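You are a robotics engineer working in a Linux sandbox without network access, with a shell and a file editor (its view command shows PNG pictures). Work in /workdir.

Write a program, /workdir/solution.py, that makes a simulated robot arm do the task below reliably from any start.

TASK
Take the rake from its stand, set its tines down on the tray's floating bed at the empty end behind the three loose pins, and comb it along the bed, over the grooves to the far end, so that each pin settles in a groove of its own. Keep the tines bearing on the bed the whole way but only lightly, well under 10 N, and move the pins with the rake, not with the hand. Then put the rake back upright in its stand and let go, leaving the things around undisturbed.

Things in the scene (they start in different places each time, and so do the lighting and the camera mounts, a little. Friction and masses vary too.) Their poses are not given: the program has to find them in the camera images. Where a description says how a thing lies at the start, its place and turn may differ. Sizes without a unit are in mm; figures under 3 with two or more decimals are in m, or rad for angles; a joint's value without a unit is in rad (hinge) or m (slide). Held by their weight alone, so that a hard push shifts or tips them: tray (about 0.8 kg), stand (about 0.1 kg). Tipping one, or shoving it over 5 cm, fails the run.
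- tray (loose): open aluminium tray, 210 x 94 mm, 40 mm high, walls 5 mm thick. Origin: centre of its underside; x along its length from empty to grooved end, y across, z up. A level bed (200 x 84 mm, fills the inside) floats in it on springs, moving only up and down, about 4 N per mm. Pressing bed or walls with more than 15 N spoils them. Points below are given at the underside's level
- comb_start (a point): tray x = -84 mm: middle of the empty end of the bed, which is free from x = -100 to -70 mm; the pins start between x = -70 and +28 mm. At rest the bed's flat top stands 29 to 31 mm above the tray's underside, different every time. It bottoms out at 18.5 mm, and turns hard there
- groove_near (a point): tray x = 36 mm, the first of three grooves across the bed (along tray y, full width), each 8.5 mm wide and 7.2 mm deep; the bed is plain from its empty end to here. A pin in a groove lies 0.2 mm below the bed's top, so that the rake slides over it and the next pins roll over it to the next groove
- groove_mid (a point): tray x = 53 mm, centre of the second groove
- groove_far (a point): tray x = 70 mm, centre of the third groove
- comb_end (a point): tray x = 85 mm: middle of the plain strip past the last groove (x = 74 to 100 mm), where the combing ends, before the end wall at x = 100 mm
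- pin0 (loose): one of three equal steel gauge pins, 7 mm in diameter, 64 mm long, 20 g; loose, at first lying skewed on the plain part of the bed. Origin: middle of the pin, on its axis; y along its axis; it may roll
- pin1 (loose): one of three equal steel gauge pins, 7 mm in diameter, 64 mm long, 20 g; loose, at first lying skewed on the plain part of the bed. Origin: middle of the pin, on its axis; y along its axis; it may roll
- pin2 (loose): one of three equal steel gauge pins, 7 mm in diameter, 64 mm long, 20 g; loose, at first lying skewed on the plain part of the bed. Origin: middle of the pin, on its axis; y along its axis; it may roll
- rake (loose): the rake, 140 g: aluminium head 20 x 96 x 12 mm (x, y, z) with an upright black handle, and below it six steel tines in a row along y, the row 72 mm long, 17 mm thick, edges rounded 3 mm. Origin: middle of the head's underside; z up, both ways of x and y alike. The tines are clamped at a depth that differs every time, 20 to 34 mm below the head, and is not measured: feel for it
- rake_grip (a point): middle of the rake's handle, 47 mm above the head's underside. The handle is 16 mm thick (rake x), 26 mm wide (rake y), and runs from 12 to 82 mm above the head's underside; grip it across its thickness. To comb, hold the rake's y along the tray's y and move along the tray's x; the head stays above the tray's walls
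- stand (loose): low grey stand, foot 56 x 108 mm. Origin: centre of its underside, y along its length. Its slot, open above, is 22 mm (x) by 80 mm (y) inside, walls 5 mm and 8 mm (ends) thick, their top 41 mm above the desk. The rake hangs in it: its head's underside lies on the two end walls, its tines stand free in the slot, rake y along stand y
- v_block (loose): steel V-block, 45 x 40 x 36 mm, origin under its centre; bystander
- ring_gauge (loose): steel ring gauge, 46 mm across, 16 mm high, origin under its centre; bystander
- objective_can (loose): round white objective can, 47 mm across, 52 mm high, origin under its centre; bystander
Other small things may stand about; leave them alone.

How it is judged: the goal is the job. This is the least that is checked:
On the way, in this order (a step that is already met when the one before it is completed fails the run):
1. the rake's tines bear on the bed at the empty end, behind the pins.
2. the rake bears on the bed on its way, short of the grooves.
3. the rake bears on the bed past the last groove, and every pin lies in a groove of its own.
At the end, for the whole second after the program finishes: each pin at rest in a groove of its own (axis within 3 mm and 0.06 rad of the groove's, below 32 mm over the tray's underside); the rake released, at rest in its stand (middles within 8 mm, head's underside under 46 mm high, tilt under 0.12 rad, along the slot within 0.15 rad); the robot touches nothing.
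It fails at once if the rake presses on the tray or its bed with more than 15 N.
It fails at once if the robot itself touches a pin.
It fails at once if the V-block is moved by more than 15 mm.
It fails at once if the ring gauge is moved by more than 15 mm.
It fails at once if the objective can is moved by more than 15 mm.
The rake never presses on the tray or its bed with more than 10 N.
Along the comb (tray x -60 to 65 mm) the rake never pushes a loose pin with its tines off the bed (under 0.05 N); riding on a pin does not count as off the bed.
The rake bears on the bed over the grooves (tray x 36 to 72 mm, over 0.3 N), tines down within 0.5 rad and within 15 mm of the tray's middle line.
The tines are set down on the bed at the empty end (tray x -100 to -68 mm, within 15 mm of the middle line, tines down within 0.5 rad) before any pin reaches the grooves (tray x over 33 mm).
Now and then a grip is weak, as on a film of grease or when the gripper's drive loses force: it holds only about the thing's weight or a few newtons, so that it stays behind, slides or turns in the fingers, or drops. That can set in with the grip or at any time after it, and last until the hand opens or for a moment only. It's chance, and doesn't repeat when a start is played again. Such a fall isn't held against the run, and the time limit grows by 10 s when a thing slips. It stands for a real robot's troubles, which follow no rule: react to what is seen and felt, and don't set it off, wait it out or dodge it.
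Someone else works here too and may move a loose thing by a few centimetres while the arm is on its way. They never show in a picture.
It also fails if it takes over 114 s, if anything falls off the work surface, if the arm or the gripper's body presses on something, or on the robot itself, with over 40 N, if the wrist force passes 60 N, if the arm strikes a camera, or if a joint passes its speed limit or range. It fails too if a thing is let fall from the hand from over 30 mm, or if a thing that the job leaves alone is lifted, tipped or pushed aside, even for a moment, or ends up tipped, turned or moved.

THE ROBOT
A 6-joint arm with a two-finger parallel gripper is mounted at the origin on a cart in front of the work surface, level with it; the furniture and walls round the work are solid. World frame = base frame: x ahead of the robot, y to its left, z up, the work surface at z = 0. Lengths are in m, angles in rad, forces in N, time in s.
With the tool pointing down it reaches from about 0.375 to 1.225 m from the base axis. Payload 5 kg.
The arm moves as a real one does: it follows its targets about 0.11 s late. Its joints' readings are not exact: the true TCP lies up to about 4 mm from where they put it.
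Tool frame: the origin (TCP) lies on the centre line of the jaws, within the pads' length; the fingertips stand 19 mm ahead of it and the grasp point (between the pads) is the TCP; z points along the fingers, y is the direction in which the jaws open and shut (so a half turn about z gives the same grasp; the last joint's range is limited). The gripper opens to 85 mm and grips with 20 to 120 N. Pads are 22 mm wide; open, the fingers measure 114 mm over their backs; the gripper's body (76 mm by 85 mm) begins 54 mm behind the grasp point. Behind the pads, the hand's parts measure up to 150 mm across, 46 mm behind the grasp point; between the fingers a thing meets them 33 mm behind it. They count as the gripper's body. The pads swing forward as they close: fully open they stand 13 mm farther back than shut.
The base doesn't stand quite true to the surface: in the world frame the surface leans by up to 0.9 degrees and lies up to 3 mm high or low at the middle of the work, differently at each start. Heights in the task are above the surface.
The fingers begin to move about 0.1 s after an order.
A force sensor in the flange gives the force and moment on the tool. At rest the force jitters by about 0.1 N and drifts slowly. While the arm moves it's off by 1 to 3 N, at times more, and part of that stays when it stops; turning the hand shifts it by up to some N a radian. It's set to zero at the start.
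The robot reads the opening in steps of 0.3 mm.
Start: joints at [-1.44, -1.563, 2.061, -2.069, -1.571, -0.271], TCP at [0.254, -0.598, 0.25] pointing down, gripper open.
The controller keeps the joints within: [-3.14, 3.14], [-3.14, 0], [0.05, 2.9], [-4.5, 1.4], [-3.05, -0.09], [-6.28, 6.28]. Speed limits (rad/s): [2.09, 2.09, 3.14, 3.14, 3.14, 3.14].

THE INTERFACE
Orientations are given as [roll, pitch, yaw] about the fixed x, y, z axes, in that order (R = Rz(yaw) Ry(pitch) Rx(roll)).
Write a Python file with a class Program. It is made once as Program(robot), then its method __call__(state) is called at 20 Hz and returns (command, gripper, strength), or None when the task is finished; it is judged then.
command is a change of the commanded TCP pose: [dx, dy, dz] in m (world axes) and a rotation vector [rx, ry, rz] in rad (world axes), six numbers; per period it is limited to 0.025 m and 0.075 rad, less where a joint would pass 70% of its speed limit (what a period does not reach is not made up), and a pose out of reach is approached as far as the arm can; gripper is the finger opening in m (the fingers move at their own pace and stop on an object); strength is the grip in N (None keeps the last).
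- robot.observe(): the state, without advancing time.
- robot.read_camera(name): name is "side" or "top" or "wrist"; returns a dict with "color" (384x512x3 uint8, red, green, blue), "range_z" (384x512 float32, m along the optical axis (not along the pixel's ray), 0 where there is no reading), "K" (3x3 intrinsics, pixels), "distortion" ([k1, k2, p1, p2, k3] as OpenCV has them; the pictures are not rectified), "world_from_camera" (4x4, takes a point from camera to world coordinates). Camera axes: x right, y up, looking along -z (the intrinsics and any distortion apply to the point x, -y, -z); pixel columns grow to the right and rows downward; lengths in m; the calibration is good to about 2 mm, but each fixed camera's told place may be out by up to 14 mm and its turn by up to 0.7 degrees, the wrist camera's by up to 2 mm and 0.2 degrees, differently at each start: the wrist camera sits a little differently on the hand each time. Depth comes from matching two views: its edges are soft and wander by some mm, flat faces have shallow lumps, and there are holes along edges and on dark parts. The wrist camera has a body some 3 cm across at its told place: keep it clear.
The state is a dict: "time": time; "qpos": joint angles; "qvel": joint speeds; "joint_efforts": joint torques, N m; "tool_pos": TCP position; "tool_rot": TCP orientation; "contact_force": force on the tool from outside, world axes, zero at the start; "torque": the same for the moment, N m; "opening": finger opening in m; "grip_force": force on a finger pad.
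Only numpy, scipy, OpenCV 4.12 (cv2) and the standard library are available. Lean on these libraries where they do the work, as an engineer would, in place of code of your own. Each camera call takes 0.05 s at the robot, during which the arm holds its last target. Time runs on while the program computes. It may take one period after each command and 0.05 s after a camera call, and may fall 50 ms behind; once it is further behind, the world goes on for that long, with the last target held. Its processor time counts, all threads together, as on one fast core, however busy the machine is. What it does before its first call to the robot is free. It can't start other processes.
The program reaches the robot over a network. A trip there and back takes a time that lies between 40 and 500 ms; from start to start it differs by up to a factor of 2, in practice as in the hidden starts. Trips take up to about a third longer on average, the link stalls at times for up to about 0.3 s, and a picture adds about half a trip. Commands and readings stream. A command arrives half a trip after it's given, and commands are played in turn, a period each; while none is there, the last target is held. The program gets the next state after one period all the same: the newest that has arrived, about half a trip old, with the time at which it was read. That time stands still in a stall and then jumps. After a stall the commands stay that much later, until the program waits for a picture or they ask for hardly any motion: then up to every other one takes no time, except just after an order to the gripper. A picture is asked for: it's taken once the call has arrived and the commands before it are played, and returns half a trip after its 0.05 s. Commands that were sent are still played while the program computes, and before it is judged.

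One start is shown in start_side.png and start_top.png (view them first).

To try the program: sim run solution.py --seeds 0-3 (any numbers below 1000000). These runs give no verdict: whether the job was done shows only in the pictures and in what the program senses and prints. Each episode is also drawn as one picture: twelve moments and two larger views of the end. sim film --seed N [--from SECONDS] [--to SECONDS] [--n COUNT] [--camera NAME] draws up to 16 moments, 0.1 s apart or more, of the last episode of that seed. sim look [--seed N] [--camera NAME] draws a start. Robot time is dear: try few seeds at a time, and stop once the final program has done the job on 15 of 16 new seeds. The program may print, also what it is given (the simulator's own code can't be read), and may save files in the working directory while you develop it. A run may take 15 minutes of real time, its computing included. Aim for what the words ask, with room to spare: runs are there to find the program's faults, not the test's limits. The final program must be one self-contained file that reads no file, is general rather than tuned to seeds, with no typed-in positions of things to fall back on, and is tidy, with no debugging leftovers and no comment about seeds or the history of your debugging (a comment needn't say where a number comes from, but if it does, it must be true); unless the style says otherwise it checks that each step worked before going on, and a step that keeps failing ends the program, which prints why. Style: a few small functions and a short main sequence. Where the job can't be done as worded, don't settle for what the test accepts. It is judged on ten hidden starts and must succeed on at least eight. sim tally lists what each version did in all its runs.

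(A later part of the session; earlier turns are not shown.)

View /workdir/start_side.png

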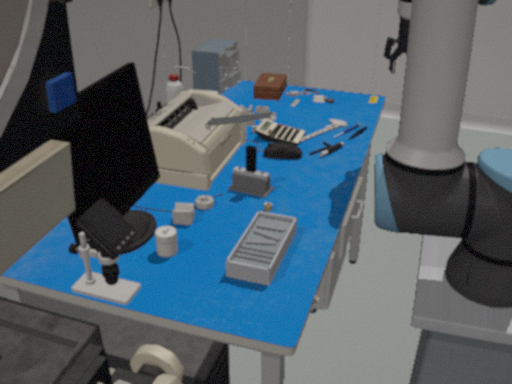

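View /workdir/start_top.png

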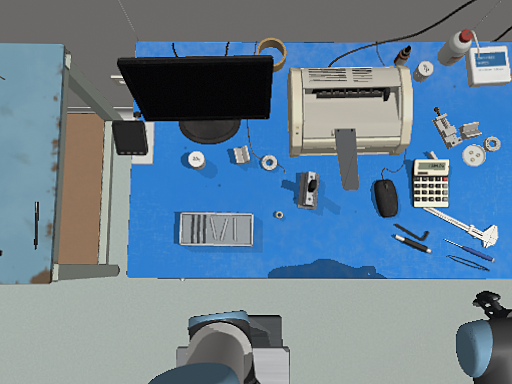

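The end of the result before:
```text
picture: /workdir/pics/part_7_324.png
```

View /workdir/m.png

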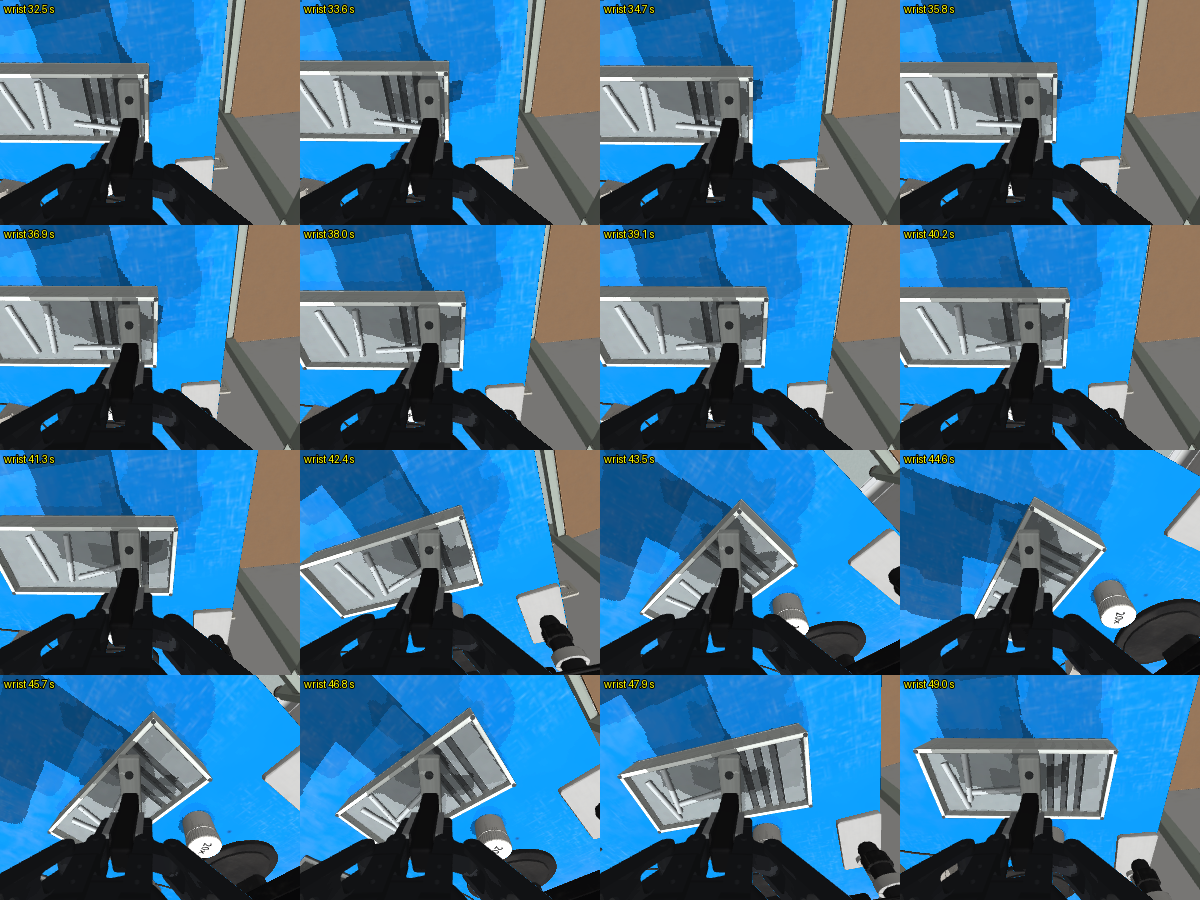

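```bash
cd /workdir; cat solution_dbg.py
```

```bash
cd /workdir; cat push2.py; cat opt.py; cat wrap.txt; nproc; sim tally | tail -30
```

```text
"""Take the rake from its stand, comb the three pins into their grooves, and put the rake back.

Things are found by fitting box models to depth pictures. Poses are 4x4 matrices.
Whatever moves the arm is a generator that yields one command a period.
"""
from collections import namedtuple
from types import SimpleNamespace

import cv2
import numpy as np
from numpy.linalg import inv, norm
from scipy.optimize import least_squares
from scipy.spatial.transform import Rotation

MM = 0.001
PERIOD = 0.05
TRIES = 4

# Shapes are lists of boxes: centre x, centre y, size x, size y, bottom, top.
TRAY = MM * np.array([
    (0, 44.5, 210, 5, 0, 40), (0, -44.5, 210, 5, 0, 40), (102.5, 0, 5, 94, 0, 40), (-102.5, 0, 5, 94, 0, 40),
    (0, 0, 200, 84, 0, 30)])
STAND = MM * np.array([
    (0, 0, 56, 108, 0, 4), (13.5, 0, 5, 96, 4, 41), (-13.5, 0, 5, 96, 4, 41),
    (0, 44, 32, 8, 4, 41), (0, -44, 32, 8, 4, 41)])
RAKE = MM * np.array([(0, 0, 20, 96, 0, 12), (0, 0, 16, 26, 12, 82)])
HAND = MM * np.array([  # in the tool frame, half open
    (0, 0, 27, 72, -35, 19), (0, 0, 30, 124, -75, -28), (0, 0, 39, 70, -60, -40), (0, 0, 76, 85, -200, -54)])
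SEAT = 41 * MM  # height of the head's underside in the stand
RAKE_IN_STAND = np.vstack([STAND, RAKE + [0, 0, 0, 0, SEAT, SEAT]])
OVERHEAD = 135 * MM  # whatever is seen above this height is no part of the job
GROOVES = MM * np.array([36, 53, 70])
BED_TOP = 30 * MM
BED_STIFFNESS = 4 / MM
SHORTEST_TINES, LONGEST_TINES = 20 * MM, 34 * MM
TINE_ROW, TINE_THICKNESS = 72 * MM, 17 * MM
RAKE_WEIGHT = 1.4

LEANS = (0.25, 0.35, 0.45, 0.55, 0.65, 0.75)  # the hand leans toward the robot, its camera on the robot's side
USUAL_LEAN = LEANS[0]
TIPPING = 0.01 / MM  # turn of the rake per height risen, within what the slot's length allows
GRIP_HEIGHT = 55 * MM  # high enough for the handle's top to clear the palm
GRIP_FORCE, FULL_FORCE = 70, 120
HALF_OPEN = 44 * MM
PRESS = 4.5
COMB_SPEED = 14 * MM
COMB_START = (-86 * MM, 0, 0)
COMB_END = (85 * MM, 0, 0)
END_LIMIT = 88.5 * MM  # the tines are then 3 mm from an end wall

Pin = namedtuple("Pin", "angle near far")  # angle to the tray's x; the ends toward -x and +x


class Trouble(Exception):
    """The job cannot go on."""


class Dropped(Trouble):
    """The rake is no longer in the hand."""


# ---------------------------------------------------------------- geometry

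def pose(x=0.0, y=0.0, z=0.0, yaw=0.0, pitch=0.0, roll=0.0):
    T = np.eye(4)
    T[:3, :3] = Rotation.from_euler("xyz", [roll, pitch, yaw]).as_matrix()
    T[:3, 3] = x, y, z
    return T


def coordinates(T):
    """The arguments of pose(). The yaw's wrap keeps the last joint in range as the hand turns."""
    roll, pitch, yaw = Rotation.from_matrix(T[:3, :3]).as_euler("xyz")
    return np.r_[T[:3, 3], (yaw + 1.5 * np.pi) % (2 * np.pi) - 1.5 * np.pi, pitch, roll % (2 * np.pi)]


def apply(T, points):
    return points @ T[:3, :3].T + T[:3, 3]


def outward(T):
    """T or its half turn, whichever has y pointing away from the robot."""
    return T if T[:2, 1] @ T[:2, 3] > 0 else T @ pose(yaw=np.pi)


def grip_pose(lean):
    """The hand in the rake's frame."""
    return pose(z=GRIP_HEIGHT, yaw=-np.pi / 2, pitch=lean, roll=np.pi)


def distance(shape, points):
    """Signed distance from each point to the shape."""
    centre = np.c_[shape[:, :2], shape[:, 4:].mean(axis=1)]
    half = np.c_[shape[:, 2:4], shape[:, 5] - shape[:, 4]] / 2
    d = np.abs(points[:, None] - centre) - half
    return (norm(np.maximum(d, 0), axis=2) + np.minimum(d.max(axis=2), 0)).min(axis=1)


# ---------------------------------------------------------------- seeing

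class View:
    """A depth picture as world points, and as `level` points whose z is the height over the desk."""

    def __init__(self, shot, desk_slack):
        depth = shot["range_z"]
        jump = cv2.morphologyEx(depth, cv2.MORPH_GRADIENT, np.ones((3, 3)))
        v, u = np.nonzero((depth > 0) & (jump < 0.06 * depth))
        pixels = np.c_[u, v].astype(np.float32)[:, None]
        rays = cv2.undistortPoints(pixels, np.array(shot["K"]), np.array(shot["distortion"]))[:, 0]
        rays = np.c_[rays[:, 0], -rays[:, 1], -np.ones(len(u))]
        camera = np.array(shot["world_from_camera"])
        self.eye, self.points = camera[:3, 3], apply(camera, rays * depth[v, u, None])
        self.plane, sample = np.zeros(3), self.points[::23]
        for band in desk_slack * np.array([1, 0.6, 0.4, 0.25, 0.2]):
            on = sample[np.abs(sample[:, 2] - self.desk_z(sample)) < band]
            self.plane = np.linalg.lstsq(np.c_[on[:, :2], np.ones(len(on))], on[:, 2], rcond=None)[0]
        self.level = np.c_[self.points[:, :2], self.points[:, 2] - self.desk_z(self.points)]

    def desk_z(self, points):
        return points[..., :2] @ self.plane[:2] + self.plane[2]


def search(points, shape, centre, reach, yaws, cell, tolerance):
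    """Match the shape, with bare desk round it, against a height map. Gives x, y, yaw and a score."""
    half = (np.abs(shape[:, :2]) + shape[:, 2:4] / 2).max(axis=0) + 12 * MM
    n = int(norm(half) / cell)
    m = n + int(reach / cell)
    ij = np.round((points[:, :2] - centre) / cell).astype(int) + m
    inside = np.all((ij >= 0) & (ij <= 2 * m), axis=1)
    heights = np.full((2 * m + 1, 2 * m + 1), -np.inf)
    np.maximum.at(heights, tuple(ij[inside].T), points[inside, 2])
    levels = np.unique(np.r_[0, shape[:, 5]])
    matches = [np.where(np.isfinite(heights), np.maximum(1 - np.abs(heights - z) / tolerance, -1), -0.2)
               for z in levels]
    grid = np.stack(np.mgrid[-n:n + 1, -n:n + 1], axis=-1) * cell
    found = []
    for yaw in yaws:
        local = grid @ pose(yaw=yaw)[:2, :2]
        over = np.all(np.abs(local[:, :, None] - shape[:, :2]) <= shape[:, 2:4] / 2, axis=-1)
        top = np.where(np.all(np.abs(local) < half, axis=-1), (over * shape[:, 5]).max(axis=-1), -1)
        scores = [cv2.matchTemplate(np.float32(match), np.float32(top == z), cv2.TM_CCORR) / max(np.sum(top == z), 1)
                  for z, match in zip(levels, matches)]
        score = np.average(scores, axis=0, weights=np.where(levels > 8 * MM, 1, 0.7))
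        best = np.unravel_index(score.argmax(), score.shape)
        found.append((*(centre + (np.array(best) + n - m) * cell), yaw, score[best]))
    return max(found, key=lambda f: f[3])


def faces_toward(shape, eye):
    """The tops and those sides of the shape's boxes that face the eye, each as a flat box."""
    faces = []
    for x, y, size_x, size_y, bottom, top in shape:
        faces.append((x, y, size_x, size_y, top, top))
        if abs(eye[0] - x) > size_x / 2:
            faces.append((x + np.copysign(size_x / 2, eye[0] - x), y, 0, size_y, bottom, top))
        if abs(eye[1] - y) > size_y / 2:
            faces.append((x, y + np.copysign(size_y / 2, eye[1] - y), size_x, 0, bottom, top))
    return np.array(faces)


def fit(points, eye, shape, place, q):
    """Refine the numbers q for which the shape at place(q) meets the points. Gives q and the share that fit."""
    faces = faces_toward(shape, apply(inv(place(q)), eye))

    def misfit(change, p):
        return distance(faces, apply(inv(place(q + change)), p))

    points = points[norm(points - place(q)[:3, 3], axis=1) < 130 * MM]
    points = points[::len(points) // 8000 + 1]
    for band in (7 * MM, 4 * MM):
        close = points[misfit(0, points) < band]
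        if len(close) < 100:
            return q, 0.0
        result = least_squares(misfit, np.zeros(len(q)), args=(close[::len(close) // 1500 + 1],),
                               loss="soft_l1", f_scale=MM, x_scale="jac", xtol=1e-5, ftol=1e-4)
        q = q + result.x
    return q, np.mean(result.fun < 1.5 * MM)


def survey(robot):
    """Rough poses of the tray and the stand, from the top camera."""
    for _ in range(TRIES):
        view = View(robot.read_camera("top"), 35 * MM)
        points = view.level[view.level[:, 2] < OVERHEAD]
        desk_middle = np.median(points[np.abs(points[:, 2]) < 5 * MM, :2], axis=0)
        tray, stand = (search(points, shape, desk_middle, 0.7, np.arange(0, np.pi, 0.15), 5 * MM, 22 * MM)
                       for shape in (TRAY, RAKE_IN_STAND))
        print('DBG survey', np.round(tray, 3), np.round(stand, 3))
        if min(tray[3], stand[3]) > 0.1:
            return pose(*tray[:2], yaw=tray[2]), outward(pose(*stand[:2], yaw=stand[2]))
    raise Trouble("the top camera does not show both the tray and the rake in its stand")


def locate(view, shape, guess):
    """Pose of a thing that stands on the desk within some centimetres of the guess, or None."""
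    points = view.level[view.level[:, 2] < shape[:, 5].max() + 5 * MM]
    spread = np.linspace(-1, 1, 11)
    x, y, yaw, _ = search(points, shape, guess[:2, 3], 80 * MM, coordinates(guess)[3] + 0.5 * spread, 3 * MM, 10 * MM)
    x, y, yaw, score = search(points, shape, np.array([x, y]), 8 * MM, yaw + 0.1 * spread, 2 * MM, 8 * MM)
    q, share = fit(points[points[:, 2] > 8 * MM], view.eye, shape, lambda q: pose(*q), np.array([x, y, 0, yaw]))
    print('DBG locate', len(shape), round(score, 2), (q * 1000).round(1).tolist(), round(share, 2))
    return pose(q[0], q[1], q[2] + view.desk_z(q), q[3]) if share > 0.75 and score > 0 else None


def measure_grip(view, hand, lean):
    """The hand's pose in the rake's frame, wherever the handle has slid or turned to, or None."""
    ideal = grip_pose(lean)

    def place(q):
        return pose(z=GRIP_HEIGHT, roll=q[3]) @ pose(q[0], q[1], q[2] - GRIP_HEIGHT)

    points = apply(ideal @ inv(hand), view.points)
    points = points[norm(points - ideal[:3, 3], axis=1) < 115 * MM]
    strip = points[np.abs(points[:, 0]) < 5 * MM]
    strip = strip[::len(strip) // 300 + 1]
    shifts = MM * np.array([(0, y, z) for y in (-5, 0, 5) for z in range(-42, 16, 3)])
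    starts = []
    for roll in np.linspace(-0.48, 0.48, 13):
        local = apply(inv(place([0, 0, 0, roll])), strip) - shifts[:, None]
        hits = (np.abs(distance(RAKE, local.reshape(-1, 3))) < 2.5 * MM).reshape(len(shifts), -1).sum(axis=1)
        starts.append((hits.max(), *shifts[hits.argmax()], roll))
    q, share = fit(points, apply(ideal @ inv(hand), view.eye), RAKE, place, np.array(max(starts)[1:]))
    print('DBG grip', (q * 1000).round(1).tolist(), round(share, 2), max(starts)[0], len(strip))
    # The pads centre the handle, so x only tells the camera's error, and only in the usual view.
    # There the depth's soft edges add about 1 mm to it.
    q[0] = q[0] - 1 * MM if abs(q[2]) < 8 * MM and abs(q[3]) < 0.1 else 0
    return inv(place(q)) @ ideal if share > 0.45 else None


def find_pins(spots):
    """The pins that make up these raised spots of the bed, by voting for straight lines."""
    pins, angles = [], np.arange(0, np.pi, 0.03)
    while len(spots) > 40 and len(pins) < 3:
        across = spots @ [-np.sin(angles), np.cos(angles)] / MM + 110
        votes = np.array([np.convolve(np.histogram(a, 220, (0, 220))[0], np.ones(5), "same") for a in across.T])
        k, offset = np.unravel_index(votes.argmax(), votes.shape)
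        aside = np.abs(across[:, k] - offset - 0.5) * MM
        on, spots = spots[aside < 3.5 * MM], spots[aside > 5 * MM]
        on = on[norm(on - np.median(on, axis=0), axis=1) < 40 * MM]
        if len(on) < 30:
            break
        middle = on.mean(axis=0)
        axis = np.linalg.svd(on - middle, full_matrices=False)[2][0]
        axis *= np.copysign(1, axis[0])
        near, far = np.percentile((on - middle) @ axis, [0.5, 99.5])
        if far - near > 35 * MM:
            pins.append(Pin(np.arctan2(axis[1], axis[0]), middle + near * axis, middle + far * axis))
    return pins


def bed_points(view, tray):
    """The points inside the tray's walls, in its frame, with z the height over the bed."""
    p = np.c_[apply(inv(tray), view.points)[:, :2], view.level[:, 2]]
    p = p[np.all(np.abs(p - [0, 0, 32 * MM]) < np.array([95, 37.5, 13]) * MM, axis=1)]
    return p - [0, 0, np.median(p[:, 2])]


def grooves_ahead(view, tray):
    """The tray's pose or its half turn, whichever has x pointing at the grooves."""
    p = bed_points(view, tray)
    return tray if np.median(p[p[:, 2] < -4 * MM, 0]) > 0 else tray @ pose(yaw=np.pi)


def read_bed(view, tray):
    """The pins that lie on top of the bed, and how many grooves are filled."""
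    p = bed_points(view, tray)
    floors = [p[(np.abs(p[:, 0] - x) < 1.5 * MM) & (np.abs(p[:, 1]) < 25 * MM), 2] for x in GROOVES]
    pins = find_pins(p[p[:, 2] > 3.2 * MM, :2])
    print('DBG bed', [(round(np.degrees(k.angle)), (k.near * 1000).round().tolist(), (k.far * 1000).round().tolist()) for k in pins], [round(float(np.median(z)) * 1000, 1) for z in floors])
    return pins, sum(len(z) > 10 and np.median(z) > -3.5 * MM for z in floors)


# ---------------------------------------------------------------- moving

class Arm:
    """The commanded pose of the hand, the latest readings, and the basic motions."""

    def __init__(self, robot):
        self.robot, self.forces, self.opening = robot, [], 85 * MM
        self.holding = self.weak = False  # weak: the pads' force has sagged since the fingers shut
        self.update(robot.observe())
        self.target = pose(*self.state["tool_pos"], *self.state["tool_rot"][::-1])

    def update(self, state):
        self.state = state
        self.forces.append(np.array(state["contact_force"]))
        self.weak = self.holding and (self.weak or not self.pads_firm())

    def force(self, periods):
        return np.mean(self.forces[-periods:], axis=0)

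    def height(self):
        return self.state["tool_pos"][2]

    def pads_firm(self):
        return self.state["grip_force"] > 0.8 * GRIP_FORCE

    def step(self, T):
        turn = Rotation.from_matrix(T[:3, :3] @ self.target[:3, :3].T).as_rotvec()
        command, self.target = np.r_[T[:3, 3] - self.target[:3, 3], turn], T
        yield command, self.opening, FULL_FORCE if self.weak else GRIP_FORCE

    def wait(self, seconds):
        for _ in range(round(seconds / PERIOD)):
            yield from self.step(self.target)

    def move(self, goal, speed, corner=None):
        """Move smoothly, straight or in a curve that cuts the given corner."""
        a, b = coordinates(self.target), coordinates(goal)
        middle = (a + b) / 2
        if corner is not None:
            middle[:3] = corner
        seconds = 0.25 + max(norm(b[:3] - a[:3]) / speed, norm(b[3:] - a[3:]) / 0.8)
        for u in (1 - np.cos(np.linspace(0, np.pi, int(seconds / PERIOD) + 1)[1:])) / 2:
            yield from self.step(pose(*((1 - u) ** 2 * a + 2 * u * (1 - u) * middle + u ** 2 * b)))

    def settle(self):
        for _ in range(60):
            yield from self.step(self.target)
            if norm(self.state["tool_pos"] - self.target[:3, 3]) < 0.6 * MM and norm(self.state["qvel"]) < 0.01:
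                return
        raise Trouble("the arm does not reach its target")

    def fingers(self, opening):
        """Open the fingers, or shut them with opening 0, and wait until they stand still."""
< truncated lines 326-437 >
...al=10 * MM)
                   for rake in rakes for shape, offset in ((RAKE, np.eye(4)), (HAND, grip_pose(scene.lean))))

    choices = [(lean, 0) for lean in leans if lean < 0.5] + [(lean, TIPPING) for lean in leans]
    scene.lean, scene.tipping = max(choices, key=room)
    print('DBG lean', scene.lean, scene.tipping)


def before_stand(scene):
    """The rake's pose on its way in or out: clear of any overhang, and aside so as not to hide the stand."""
    return scene.stand @ pose(-45 * MM, (-80 if scene.tipping else -30) * MM, SEAT + 48 * MM)


def find_rake(arm, scene):
    """Look down on the rake, and note what overhangs it."""
    for _ in range(TRIES):
        yield from arm.move(scene.stand @ pose(y=-10 * MM, z=205 * MM) @ grip_pose(USUAL_LEAN), 0.25)
        view = yield from arm.look()
        found = locate(view, RAKE_IN_STAND, scene.stand)
        if found is not None:
            scene.stand = found
            near = norm(view.points[:, :2] - found[:2, 3], axis=1) < 0.18
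            tops = view.points[near & (view.level[:, 2] > OVERHEAD) & (view.level[:, 2] < 0.21)][::6]
            scene.overhead = np.vstack([tops, tops - [0, 0, 12 * MM]])  # its underside is not seen
            return
    raise Trouble("the wrist camera does not find the rake in its stand")


def reach_handle(arm, scene):
    """Bring the open fingers round the handle, looking again just short of it."""
    arm.opening = HALF_OPEN
    for _ in range(TRIES):
        plan_clearance(scene, LEANS)
        scene.grip, aimed_at = grip_pose(scene.lean), scene.stand
        hand = scene.stand @ pose(z=SEAT) @ scene.grip
        behind = max(70 * MM, norm(arm.target[:3, 3] - hand[:3, 3]) * 0.9)
        yield from arm.move(hand @ pose(z=-70 * MM), 0.15, corner=(hand @ pose(z=-behind))[:3, 3])
        found = locate((yield from arm.look()), RAKE_IN_STAND, scene.stand)
        if found is not None:
            scene.stand = found
            if norm(found[:2, 3] - aimed_at[:2, 3]) < 6 * MM:
                yield from arm.move(found @ pose(z=SEAT) @ scene.grip, 0.08)
                return (yield from arm.settle())
    raise Trouble("the rake is not found standing still in its stand")


def over_rim(arm, scene):
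    """How far the lowest tine is above the stand's walls."""
    tips = np.array([(0, y, -scene.tines) for y in (-TINE_ROW / 2, TINE_ROW / 2)])
    return apply(inv(scene.stand) @ held_rake(arm, scene), tips)[:, 2].min() - SEAT


def caught_on_rim(arm, scene):
    """Whether the rake rests on the stand other than upright in its slot."""
    upright = abs((inv(scene.stand) @ held_rake(arm, scene))[2, 1]) < 0.08
    return (-5 * MM if upright else -np.inf) < over_rim(arm, scene) < 1.5 * MM


def enter_slot(arm, scene):
    """Feel the tines through the slot's mouth. False if they catch."""
    if over_rim(arm, scene) < -3 * MM:
        return True
    yield from arm.move(in_slot(scene, scene.tines + 2 * MM) @ scene.grip, 0.03)
    return (yield from arm.feel_down(6 * MM, 0.7 * MM)) is None


def seat_head(arm, scene):
    """Lower the rake in the slot and feel its head onto the end walls."""
    yield from arm.move(in_slot(scene, 1.5 * MM) @ scene.grip, 0.03)
    yield from arm.feel_down(3 * MM, 0.35 * MM)


def let_go(arm):
    yield from arm.fingers(HALF_OPEN)
    yield from arm.move(arm.target @ pose(z=-70 * MM), 0.1)


def take_rake(arm, scene):
    """Grip the rake and lift it out; if it stays behind or slides, set it back and grip afresh."""
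    for _ in range(TRIES):
        yield from reach_handle(arm, scene)
        yield from arm.fingers(0)
        yield from arm.move(in_slot(scene, scene.tines + 4 * MM) @ scene.grip, 0.04)
        try:
            yield from check_grip(arm, scene)
        except Dropped:
            print("the rake stayed behind; gripping again")
        else:
            if not slipped(arm, scene):
                return
            print("the grip slipped or weakened; gripping again")
            yield from seat_head(arm, scene)
        yield from let_go(arm)
    raise Trouble("the rake keeps slipping as it is lifted")


def is_seated(view, scene):
    """Whether the handle's top is seen where it belongs over the stand."""
    stand = locate(view, RAKE_IN_STAND, scene.stand)
    if stand is None:
        return False
    p = apply(inv(stand), view.points) - [0, 0, RAKE_IN_STAND[:, 5].max()]
    top = p[np.all(np.abs(p) < np.array([5, 8, 30]) * MM, axis=1), 2]
    print('DBG seated', len(top), np.median(top))
    return len(top) > 10 and abs(np.median(top)) < 3 * MM


def put_back(arm, scene):
    """Hang the rake in its stand, let go, and see that it is there."""
    yield from hover(arm, scene, "stand", STAND, lambda: before_stand(scene), 0.1)
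    plan_clearance(scene, [scene.lean])
    for _ in range(TRIES):
        try:
            yield from hover(arm, scene, "stand", STAND, lambda: in_slot(scene, scene.tines + 5 * MM), 0.08)
            if slipped(arm, scene) and caught_on_rim(arm, scene):
                yield from regrip(arm, scene)
                continue
            if not (yield from enter_slot(arm, scene)):
                continue
            yield from seat_head(arm, scene)
        except Dropped:
            print("the rake fell from the hand over its stand")
        yield from let_go(arm)
        if is_seated((yield from arm.look()), scene):
            return
        yield from take_rake(arm, scene)
    raise Trouble("the rake does not go back into its stand")


# ---------------------------------------------------------------- at the tray

def over_tray(scene, spot, height):
    """The rake's pose at a spot (x, y, turn from lying across the tray), its head's underside at this height."""
    x, y, turn = spot
    return outward(scene.tray @ pose(x, y, height)) @ pose(yaw=scene.half_turn + turn)


def lookout(scene):
    """The hand's pose from which its camera sees the whole bed past the rake."""
    return over_tray(scene, (-100 * MM, 0, 0), 118 * MM) @ grip_pose(USUAL_LEAN)


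def too_near(scene):
    """Whether the elbow cannot fold enough to comb with the hand leaning toward the robot."""
    radius = min(norm(over_tray(scene, spot, 0)[:2, 3]) for spot in (COMB_START, (0, 0, 0), COMB_END))
    return scene.lean > 0.38 + 3.4 * (radius - 0.39)


def inspect(arm, scene, first=False):
    """Locate the tray from the lookout. Gives the loose pins and the number of filled grooves."""
    for _ in range(TRIES):
        aimed_at = lookout(scene)
        yield from arm.move(aimed_at, 0.15)
        view = yield from check_grip(arm, scene)
        found = locate(view, TRAY, scene.tray)
        if found is not None:
            scene.tray = grooves_ahead(view, found) if first else found
            if norm(lookout(scene)[:2, 3] - aimed_at[:2, 3]) < 30 * MM:
                return read_bed(view, scene.tray)
    raise Trouble("the wrist camera does not find the tray")


def head_height(arm, scene):
    """Height of the head's underside over the tray's, as commanded."""
    return (inv(scene.tray) @ held_rake(arm, scene))[2, 3]


def regrip_on_bed(arm, scene):
    zero = yield from regrip(arm, scene)
    scene.tines = head_height(arm, scene) - BED_TOP
    return zero


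def set_down(arm, scene, spot, riding=False):
    """Feel for the bed, which also tells the tines' depth. Gives the force read off the bed."""
    yield from hover(arm, scene, "tray", TRAY, lambda: over_tray(scene, spot, BED_TOP + scene.tines + 20 * MM), 0.1)
    start = min(BED_TOP + scene.tines + (10 if riding else 6) * MM, head_height(arm, scene))
    yield from arm.move(over_tray(scene, spot, start) @ scene.grip, 0.03)
    zero = yield from arm.feel_down(start - BED_TOP - SHORTEST_TINES + 5 * MM, 1.1 * MM)
    if zero is None:
        yield from check_grip(arm, scene)
        if head_height(arm, scene) < BED_TOP + SHORTEST_TINES - 3 * MM:
            raise Trouble("the tines do not find the bed")
    if zero is None or slipped(arm, scene):
        return (yield from regrip_on_bed(arm, scene))
    scene.tines = head_height(arm, scene) + touch_level(arm, zero) - arm.target[2, 3] - BED_TOP
    print('DBG touch', arm.state['time'], scene.tines)
    return zero


def touch_level(arm, zero):
    """The hand's height at which the tines would just touch the bed, from how far they press it in."""
    return arm.height() + (arm.force(1) - zero)[2] / BED_STIFFNESS


def lift_off(arm, scene, spot):
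    """Raise the tines above the walls; if the rake stays behind, grip it afresh where it stands."""
    for _ in range(TRIES):
        bed, before = over_tray(scene, spot, BED_TOP + scene.tines), scene.grip
        yield from arm.move(bed @ pose(z=17 * MM) @ scene.grip, 0.04)
        yield from check_grip(arm, scene)
        if norm(scene.grip[:3, 3] - before[:3, 3]) < 2.5 * MM and not arm.weak:
            return
        yield from arm.move(bed @ pose(z=1.5 * MM) @ scene.grip, 0.02)
        yield from arm.feel_down(4 * MM, 1.1 * MM)
        yield from regrip_on_bed(arm, scene)
    raise Trouble("the rake keeps slipping as it is lifted off the bed")


def path_through(corners):
    """One spot a period through the corners, kept clear of the tray's walls, with a pause at either end."""
    steps = norm(np.diff(corners, axis=0) * [1, 1, 30 * MM], axis=1) / (COMB_SPEED * PERIOD)
    legs = [np.linspace(a, b, int(n) + 2)[1:] for a, b, n in zip(corners, corners[1:], steps)]
    x, y, turn = np.vstack([[corners[0]] * 10, *legs, [corners[-1]] * 10]).T
    cos, sin = np.cos(turn), np.abs(np.sin(turn))
    room_x = END_LIMIT - (TINE_ROW * sin + TINE_THICKNESS * (cos - 1)) / 2
    room_y = 39.5 * MM - (TINE_ROW * cos + TINE_THICKNESS * sin) / 2
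    return np.c_[np.clip(x, -room_x, room_x), np.clip(y, -room_y, room_y), turn]


def stroke(arm, scene, corners, riding=False):
    """Set the tines down and draw them through these points of the tray, bearing lightly on the bed.

    A hand that sinks means that the rake slides in the fingers, unless it is `riding` on a pin and may come off it.
    """
    path = path_through(np.array(corners))
    zero = yield from set_down(arm, scene, corners[0], riding)
    levels = []  # the hand's height at which the tines would just touch the bed
    F = []
    for i, spot in enumerate(path):
        level = touch_level(arm, zero)
        levels.append(levels[-1] + 0.08 * (level - levels[-1]) if levels else level)
        hand = over_tray(scene, spot, 0) @ scene.grip
        hand[2, 3] = levels[-1] - PRESS / BED_STIFFNESS
        yield from arm.step(hand)
        load = arm.force(3) - zero
        F.append(load)
        if norm(load[:2]) > 5.5 + 10 * abs(spot[2]) or load[2] > 8:  # turning the hand shifts the sideways reading
            print("the rake is blocked; backing off")
            spot = path[max(i - 14, 0)]
            yield from arm.move(over_tray(scene, spot, BED_TOP + scene.tines) @ scene.grip, 0.03)
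            break
        if arm.weak or (max(levels[-40:]) - levels[-1] > 1.2 * MM and not riding):
            zero, levels = (yield from regrip_on_bed(arm, scene)), []
    print('DBG stroke', arm.state['time'], np.min(F[15:], 0).round(1), np.mean(F, 0).round(1), np.max(F, 0).round(1))
    yield from lift_off(arm, scene, spot)


def lies_lengthwise(pin):
    """Whether a comb would drive this pin over the grooves end first."""
    over_grooves = (pin.near[0] + pin.far[0]) / 2 > 25 * MM
    return abs(pin.angle) < (1.1 if over_grooves else 0.6) and pin.far[0] > 15 * MM


def turning_path(pin):
    """Push the pin back off the grooves by its far end, swinging it across the bed.

    Sideways nudges start the swing. Then the rake turns like a plough, so that the pin comes to lie along
    the tines, and turns back with it. The numbers were tuned on a planar model of pushed pins.
    """
    side = np.copysign(1, pin.angle - 0.38 * (pin.near[1] + pin.far[1]) / (64 * MM))
    nudges = int(np.clip(round(3.3 - side * (8.3 * pin.angle + 0.086 * pin.far[1] / MM)), 0, 5))
    landing = min(pin.far[0] + 15 * MM, END_LIMIT) / MM
    corners, x = [(landing, 0, 0)], pin.far[0] / MM + 10
    for _ in range(nudges):
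        corners += [(min(x + 3, landing), -3.5, 0), (x, -3.5, 0), (x - 6, 3.5, 0), (x - 3, 3.5, 0)]
        x -= 6
    for next_x, y, turn in (69, 6, 0), (54, 14, -1.12), (32, 12, -0.72), (26, 2.4, -0.6), (15, 0, 0), (18, 0, 0):
        x = min(x + 3, next_x)
        corners.append((x, y, turn))
    return np.array(corners) * [MM, side * MM, side]


def comb_pins(arm, scene):
    """Comb until every groove holds a pin. Gives the reason if that fails."""
    pins, filled = yield from inspect(arm, scene, first=True)
    scene.half_turn = np.pi * too_near(scene)
    if scene.half_turn:
        yield from arm.move(lookout(scene), 0.15)
    for attempt in range(TRIES):
        if any(pin.near[0] > 74 * MM for pin in pins):
            return "a pin lies past the grooves, where the tines cannot get behind it"
        rear = min((pin.near[0] for pin in pins), default=0)
        start = (np.clip(rear - 14 * MM, -END_LIMIT, COMB_START[0]), 0, 0)
        lengthwise = [pin for pin in pins if lies_lengthwise(pin)]
        if rear < -76.5 * MM:
            print("a pin reaches into the empty end; rolling it out under the tines")
            yield from stroke(arm, scene, [start, (-63 * MM, 0, 0)], riding=True)
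        elif lengthwise:
            print("a pin lies lengthwise; turning it across")
            if attempt == 0:  # learn the tines' depth where the bed is free
                yield from set_down(arm, scene, start)
                yield from lift_off(arm, scene, start)
            yield from stroke(arm, scene, turning_path(lengthwise[0]))
        else:
            yield from stroke(arm, scene, [start, COMB_END])
        pins, filled = yield from inspect(arm, scene)
        if filled == 3 and not pins:
            return None
    return f"only {filled} of the grooves hold a pin"


def job(arm):
    tray, stand = survey(arm.robot)
    scene = SimpleNamespace(tray=tray, stand=stand, tines=LONGEST_TINES, half_turn=0.0)
    yield from find_rake(arm, scene)
    yield from take_rake(arm, scene)
    yield from arm.move(before_stand(scene) @ scene.grip, 0.1)
    yield from carry(arm, lookout(scene))
    failure = yield from comb_pins(arm, scene)
    scene.half_turn = 0.0
    yield from arm.move(lookout(scene), 0.15)
    yield from carry(arm, before_stand(scene) @ scene.grip)
    yield from put_back(arm, scene)
    if failure:
        raise Trouble(failure)
    print("done: three pins in their grooves, the rake back in its stand")


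class Program:
    def __init__(self, robot):
        self.arm = Arm(robot)
        self.commands = job(self.arm)

    def __call__(self, state):
        self.arm.update(state)
        try:
            return next(self.commands, None)
        except Trouble as trouble:
            print("stopped:", trouble)
            return None
```

```text
"""Planar model with pin spin (mm, rad). Development only."""
import os;os.environ['OMP_NUM_THREADS']='1'
from push import rot,box,COR,H,cr,dense,pad,pin,ends,current
import numpy as np
from scipy.signal import lfilter
np.set_printoptions(precision=1,suppress=True,linewidth=190)
def simulate(q,paths,par,face=-1,K=7,its=14,track=False):
    mu,gap,rho,eps=par.T
    q=q.copy();N=len(q);I=np.arange(N);w=(72-5*gap)/6;pitch=w+gap;worst=np.zeros(N);tr=[]
    cy=((np.arange(6)-2.5)[None,:,None]*pitch[:,None,None]+np.array([-1,1])*(w/2-3)[:,None,None]).reshape(N,12)
    circ=np.stack([np.full((N,12),5.5*face),cy],-1);th=np.stack([np.full(N,5.5),w/2-3],-1)[:,None];warm=None
    for t in range(1,paths.shape[1]):
        r,dr=paths[:,t-1],paths[:,t]-paths[:,t-1];C=[]
        cs=[q[:,i,None,:2]+rot(q[:,i,2],COR[None]) for i in range(3)];c=r[:,None,:2]+rot(r[:,2],circ)
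        for i in ((0,) if face<0 else (0,1,2)):
            l=rot(-r[:,2],cs[i]-r[:,None,:2]);k=np.clip(np.round(l[...,1]/pitch[:,None]+2.5),0,5);l[...,1]-=(k-2.5)*pitch[:,None]
            d,g=box(l,th);C.append((d-3,rot(r[:,2],g),cs[i],i,3))
            cc=c if face<0 else c[:,[0,1,10,11]]
            d,g=box(rot(-q[:,i,2],cc-q[:,i,None,:2]),H);g=rot(q[:,i,2],g);C.append((d-3,-g,cc-3*g,i,3))
        for i in range(3):
            C.append((42-np.abs(cs[i][...,1]),np.stack([0*cs[i][...,1],-np.sign(cs[i][...,1])],-1),cs[i],i,4))
        for i,j in((0,1),(1,0),(1,2),(2,1),(0,2)):
            d,g=box(rot(-q[:,j,2],cs[i]-q[:,j,None,:2]),H);C.append((d,rot(q[:,j,2],g),cs[i],i,j))
        D=np.hstack([c[0] for c in C]);o=np.argsort(D,1)[:,:K];J=I[:,None]
        d=D[J,o];n=np.hstack([c[1] for c in C])[J,o];p=np.hstack([c[2] for c in C])[J,o]
        A=np.concatenate([[c[3]]*c[0].shape[1] for c in C])[o];B=np.concatenate([[c[4]]*c[0].shape[1] for c in C])[o]
        tt=np.stack([-n[...,1],n[...,0]],-1);rows=[];pr=p-r[:,None,:2]
        vr=(dr[:,None,:2]+dr[:,None,2:]*np.stack([-pr[...,1],pr[...,0]],-1))*(B==3)[...,None]
        for e in (n,tt,None):
            Jm=np.zeros((N,K,3,4))
            for i in range(3):
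                sg=(A==i)*1.-(B==i);pl=rot(-q[:,i,2],p-q[:,i,None,:2])
                if e is None: Jm[:,:,i,3]=-sg*np.clip(pl[...,1]/3.5,-1,1)
                else: el=rot(-q[:,i,2],e);Jm[:,:,i,:2]=sg[...,None]*el;Jm[:,:,i,2]=sg*cr(pl,el)
            S=(Jm[...,1]+Jm[...,3])/eps[:,None,None]
            M=np.stack([Jm[...,0],Jm[...,1]+S,Jm[...,2]/rho[:,None,None]**2,S],-1)
            a,b=(np.ascontiguousarray(x.reshape(N,K,12).transpose(1,0,2)) for x in (Jm,M))
            rows.append((a,b,(0*d if e is None else (e*vr).sum(-1)).T,1/((a*b).sum(-1)+1e-2)))
        if warm is None: warm=np.zeros((3,)+D.shape)
        L=warm[:,J,o].transpose(0,2,1).copy()*(d.T<1);v=sum(np.einsum('kn,knj->nj',L[j],rows[j][1]) for j in range(3))
        ks=[k for k in range(K) if (d[:,k]<1).any()]
        def res(j,k): a,b,u,m=rows[j];return np.einsum('ij,ij->i',a[k],v)-u[k]
        for it in range(its):
            for k in ks:
                x=np.maximum(L[0,k]-rows[0][3][k]*(res(0,k)+d[:,k]),0);v+=rows[0][1][k]*(x-L[0,k])[:,None];L[0,k]=x
                m=1/(1/rows[1][3][k]+1/rows[2][3][k]);y,z=L[1,k]-m*res(1,k),L[2,k]-m*res(2,k);f=np.minimum(1,mu*x/(np.hypot(y,z)+1e-12));y*=f;z*=f
                v+=rows[1][1][k]*(y-L[1,k])[:,None]+rows[2][1][k]*(z-L[2,k])[:,None];L[1,k]=y;L[2,k]=z
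        warm[:]=0;warm[:,J,o]=L.transpose(0,2,1);v=v.reshape(N,3,4)
        q[...,:2]+=rot(q[...,2],v[:,:,None,:2])[:,:,0];q[...,2]+=v[...,2];worst=np.maximum(worst,-d.min(1))
        if track: tr.append(q[:,0].copy())
    return (q,worst,np.array(tr)) if track else (q,worst)
def lag(P,a=.35): return lfilter([a],[1,a-1],P-P[:,:1],axis=1)+P[:,:1]
def old(q):
    B=ends(q)[1];n=lambda s:int(np.clip((34-s*B[1])//7,0,5));s=max((1,-1),key=lambda s:s*q[2]+.14*n(s))
    L=min(B[0]+14,88.5);c,x,y=[(L,0,0)],B[0]+9,3.5*s
    for _ in range(n(s)): c+=[(min(x+3,L),-y,0),(x,-y,0),(x-7,y,0),(x-4,y,0)];x-=7
    return dense(c+[(x-5,y/2,0),(15,y/2,0),(20,0,0)],.7)
import opt
plough=lambda q:opt.path(q,np.array([-0.38,3.3,-8.3,-0.86,69,6,0,54,14,1.12,32,12,.72,26,2.4,.6]))
cur=lambda q:dense(current(q),.7)
S={3:[(12,15),(75,8),(-22,29),(-21,-36),(-61,-32),(-46,31)],16:[(16,0),(75,-25),(-27,34),(-18,-30),(-60,28),(-44,-36)],12:[(10,5),(74,11),(-22,34),(-20,-28),(-61,-31),(-45,29)],
14:[(13,19),(75,-2),(-32,-30),(-14,30),(-57,31),(-46,-32)],100:[(10,8),(73,0),(-27,-35),(-17,29),(-61,31),(-42,-31)],321:[(11,-13),(76,-8),(-24,-26),(-20,35),(-53,30),(-33,-31)],
301:[(13,28),(76,27),(-24,28),(-23,-34),(-63,-29),(-45,30)],324:[(12,-19),(75,-27),(-25,-27),(-16,35),(-58,34),(-46,-28)],382:[(14,-14),(75,-26),(-42,27),(-7,-23),(-61,27),(-42,-35)],346:[(10,-12),(74,-10),(-24,-31),(-19,32),(-63,30),(-43,-31)]}
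S={k:np.array([pin(*v[i:i+2]) for i in(0,2,4)]) for k,v in S.items()}
DATA=[(3,old,-52,-17),(16,old,-70,-31),(12,old,-58,-19),(14,old,-67,-33),(100,old,-59,-18),(321,old,59,20),(301,old,-41,-3),(301,cur,-52,-16),(324,cur,49,18),(382,cur,30,17),(346,cur,56,19),(324,plough,5,-4),(382,plough,-20,1),(301,plough,-8,8)]
def cal(par):
    Q=np.array([S[d[0]] for d in DATA]);P=lag(pad([d[1](S[d[0]][0]) for d in DATA]));k=len(par)
    q,w=simulate(np.tile(Q,(k,1,1)),np.tile(P,(k,1,1)),np.repeat(par,len(Q),0),K=6)
    return np.degrees(q[:,0,2]).reshape(k,-1),ends(q[:,0])[1][:,1].reshape(k,-1)
if __name__=='__main__':
    from multiprocessing import Pool
    r=np.random.default_rng(0);n=400
    par=np.c_[r.uniform(.15,.7,n),r.uniform(1,5,n),r.uniform(17,33,n),10**r.uniform(-2.7,-.5,n)]
    with Pool(4) as p: R=p.map(cal,np.split(par,8))
    a,y=(np.vstack([x[i] for x in R]) for i in(0,1));ta,ty=np.array([d[2:] for d in DATA]).T
    e=np.abs(a-ta).mean(1)+np.abs(y-ty).mean(1);print(ta,ty)
    for i in np.argsort(e)[:12]: print(np.round(par[i],3).tolist(),round(e[i],1),a[i].round(),y[i].round())
import os;os.environ['OMP_NUM_THREADS']='1'
from push import *
from multiprocessing import Pool
from scipy.signal import lfilter
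def cases(n,seed):
    r=np.random.default_rng(seed);Q=[]
    while len(Q)<n:
        a=r.uniform(-.45,.45);y=r.uniform(-28,28)
        if abs(y)+32*abs(np.sin(a))>31: continue
        a1,a2=np.pi/2+r.uniform(-.35,.35,2)*r.choice([1,1,1,1.6])
        x1,x2=r.uniform(-25,-20),r.uniform(-56,-51)
        if 32*abs(np.cos(a1)-np.cos(a2))>x1-x2-8: continue
        Q.append([[r.uniform(42.5,45),y,a],[x1,r.uniform(-5,5),a1],[x2,r.uniform(-5,5),a2]])
    return np.array(Q),r.uniform(.2,.45,n),r.uniform(1.5,3.8,n),r.uniform(20,28,n),r.uniform(-.8,.8,(n,2))
def clamp(p):
    c,s=np.cos(p[:,2]),abs(np.sin(p[:,2]));p=p.copy()
    p[:,0]=np.minimum(p[:,0],97-36*s-8.5*c);m=39.5-36*c-8.5*s;p[:,1]=np.clip(p[:,1],-m,m);return p
def path(q,z):
    B=ends(q)[1];s=1 if q[2]+z[0]*q[1]/32>0 else -1
    n=int(np.clip(round(z[1]+z[2]*s*q[2]+z[3]*s*B[1]/10),0,5))
    L=min(B[0]+15,88.5);c,x,y=[(L,0,0)],B[0]+10,3.5
    for _ in range(n): c+=[(min(x+3,L),-y,0),(x,-y,0),(x-6,y,0),(x-3,y,0)];x-=6
    for w in z[4:].reshape(-1,3): x=min(x+3,w[0]);c.append((x,w[1],-w[2]))
    c+=[(15,0,0)]
    return clamp(dense(c,.8))*[1,s,s]
def run(zs,cs):
    Q,mu,gap,rho,e=cs;P=[path(q[0],z) for z in zs for q in Q];Ln=np.array([len(p) for p in P]);P=pad(P);k=len(zs)
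    P=lfilter([.45],[1,-.55],P-P[:,:1],axis=1)+P[:,:1];P[:,:,:2]+=np.tile(e,(k,1))[:,None]
    q,w=simulate(np.tile(Q,(k,1,1)),P,np.tile(mu,k),np.tile(gap,k),np.tile(rho,k),K=6)
    a=np.degrees(np.arcsin(abs(np.sin(q[:,0,2]))));A,B=ends(q);rear=np.minimum(A,B)[...,0].min(1);far=np.maximum(A,B)[:,0,0]
    cost=np.minimum(np.maximum(80-a,0)/15,3)**2+np.minimum(np.maximum(-70-rear,0)/5,2)**2+np.minimum(np.maximum(far-20,0)/8,3)+3*np.minimum(np.maximum(w-.4,0),1)+Ln/400
    return [v.reshape(k,-1) for v in (cost,a,rear,w,Ln)]
def f(a): return run(a[0],cases(50,a[1]))[0].mean(1)
if __name__=='__main__':
    m=np.array([0,3,-5,-.5, 65,0,.3, 50,0,.7, 35,0,.7, 25,0,.3]);sd=np.array([.6,1.5,3,.6]+[10,4,.3]*4);r=np.random.default_rng(0)
    with Pool(4) as p:
        for g in range(22):
            Z=m+sd*r.normal(size=(80,len(m)));Z[0]=m;c=np.concatenate(p.map(f,[(z,g) for z in np.split(Z,4)]));E=Z[np.argsort(c)[:14]]
            sd=.6*sd+.4*np.sqrt(((E-m)**2).mean(0));m=E.mean(0);print(g,c[0].round(2),c.min().round(2),np.round(m,2).tolist(),flush=True)

import pickle as _p, traceback as _tb, os as _os
_P=Program
class _R:
    def __init__(s,r): s.r=r; s.pics=[]
    def observe(s): return s.r.observe()
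    def read_camera(s,n):
        c=s.r.read_camera(n); s.pics.append((c,s.r.observe())); return c
class Program:
    def __init__(s,r): s.r=_R(r); s.p=_P(s.r); s.log=[]; s.n=0
    def save(s):
        fn='d/r_%d.pkl'%(abs(int(s.r.pics[0][0]['world_from_camera'][0,3]*1e8))%100000)
        _p.dump((s.log,s.r.pics),open(fn,'wb')); return fn
    def __call__(s,st):
        s.log.append(st)
        try: c=s.p(st)
        except Exception: print(_tb.format_exc()); c=None
        if c is None: print(s.save())
        return c
4
versions 1-6: 13 runs
version 7, dev.py: 4 runs, on seeds 5,12,14,16; peak wrist force 4 N, highest fall 3 mm, largest shift of a thing to be left alone 0 mm
version 8, dev.py: 1 runs, on seeds 5; peak wrist force 4 N, highest fall 3 mm, largest shift of a thing to be left alone 0 mm
version 9, dev.py: 6 runs, on seeds 100-105; peak wrist force 5 N, highest fall 3 mm, largest shift of a thing to be left alone 0 mm
version 10, dev.py: 1 runs, on seeds 101; peak wrist force 3 N, highest fall 25 mm, largest shift of a thing to be left alone 0 mm
version 11, dev.py: 1 runs, on seeds 103; peak wrist force 8 N, highest fall 25 mm, largest shift of a thing to be left alone 0 mm
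version 12, dev.py: 1 runs, on seeds 103; peak wrist force 10 N, highest fall 24 mm, largest shift of a thing to be left alone 0 mm
version 13, dev.py: 1 runs, on seeds 106; peak wrist force 5 N, highest fall 2 mm, largest shift of a thing to be left alone 0 mm
version 14, solution.py as it stands: 11 runs, on seeds 200-210; peak wrist force 7 N, highest fall 3 mm, largest shift of a thing to be left alone 0 mm
version 15, dev.py: 1 runs, on seeds 210; peak wrist force 5 N, highest fall 0 mm, largest shift of a thing to be left alone 0 mm
version 16, dev.py: 4 runs, on seeds 210,301,305,321; peak wrist force 6 N, highest fall 2 mm, largest shift of a thing to be left alone 0 mm
version 17, dev.py: 5 runs, on seeds 301,304,324,346,382; peak wrist force 5 N, highest fall 3 mm, largest shift of a thing to be left alone 0 mm
version 18, dev.py: 3 runs, on seeds 301,324,382; peak wrist force 5 N, highest fall 2 mm, largest shift of a thing to be left alone 0 mm
```

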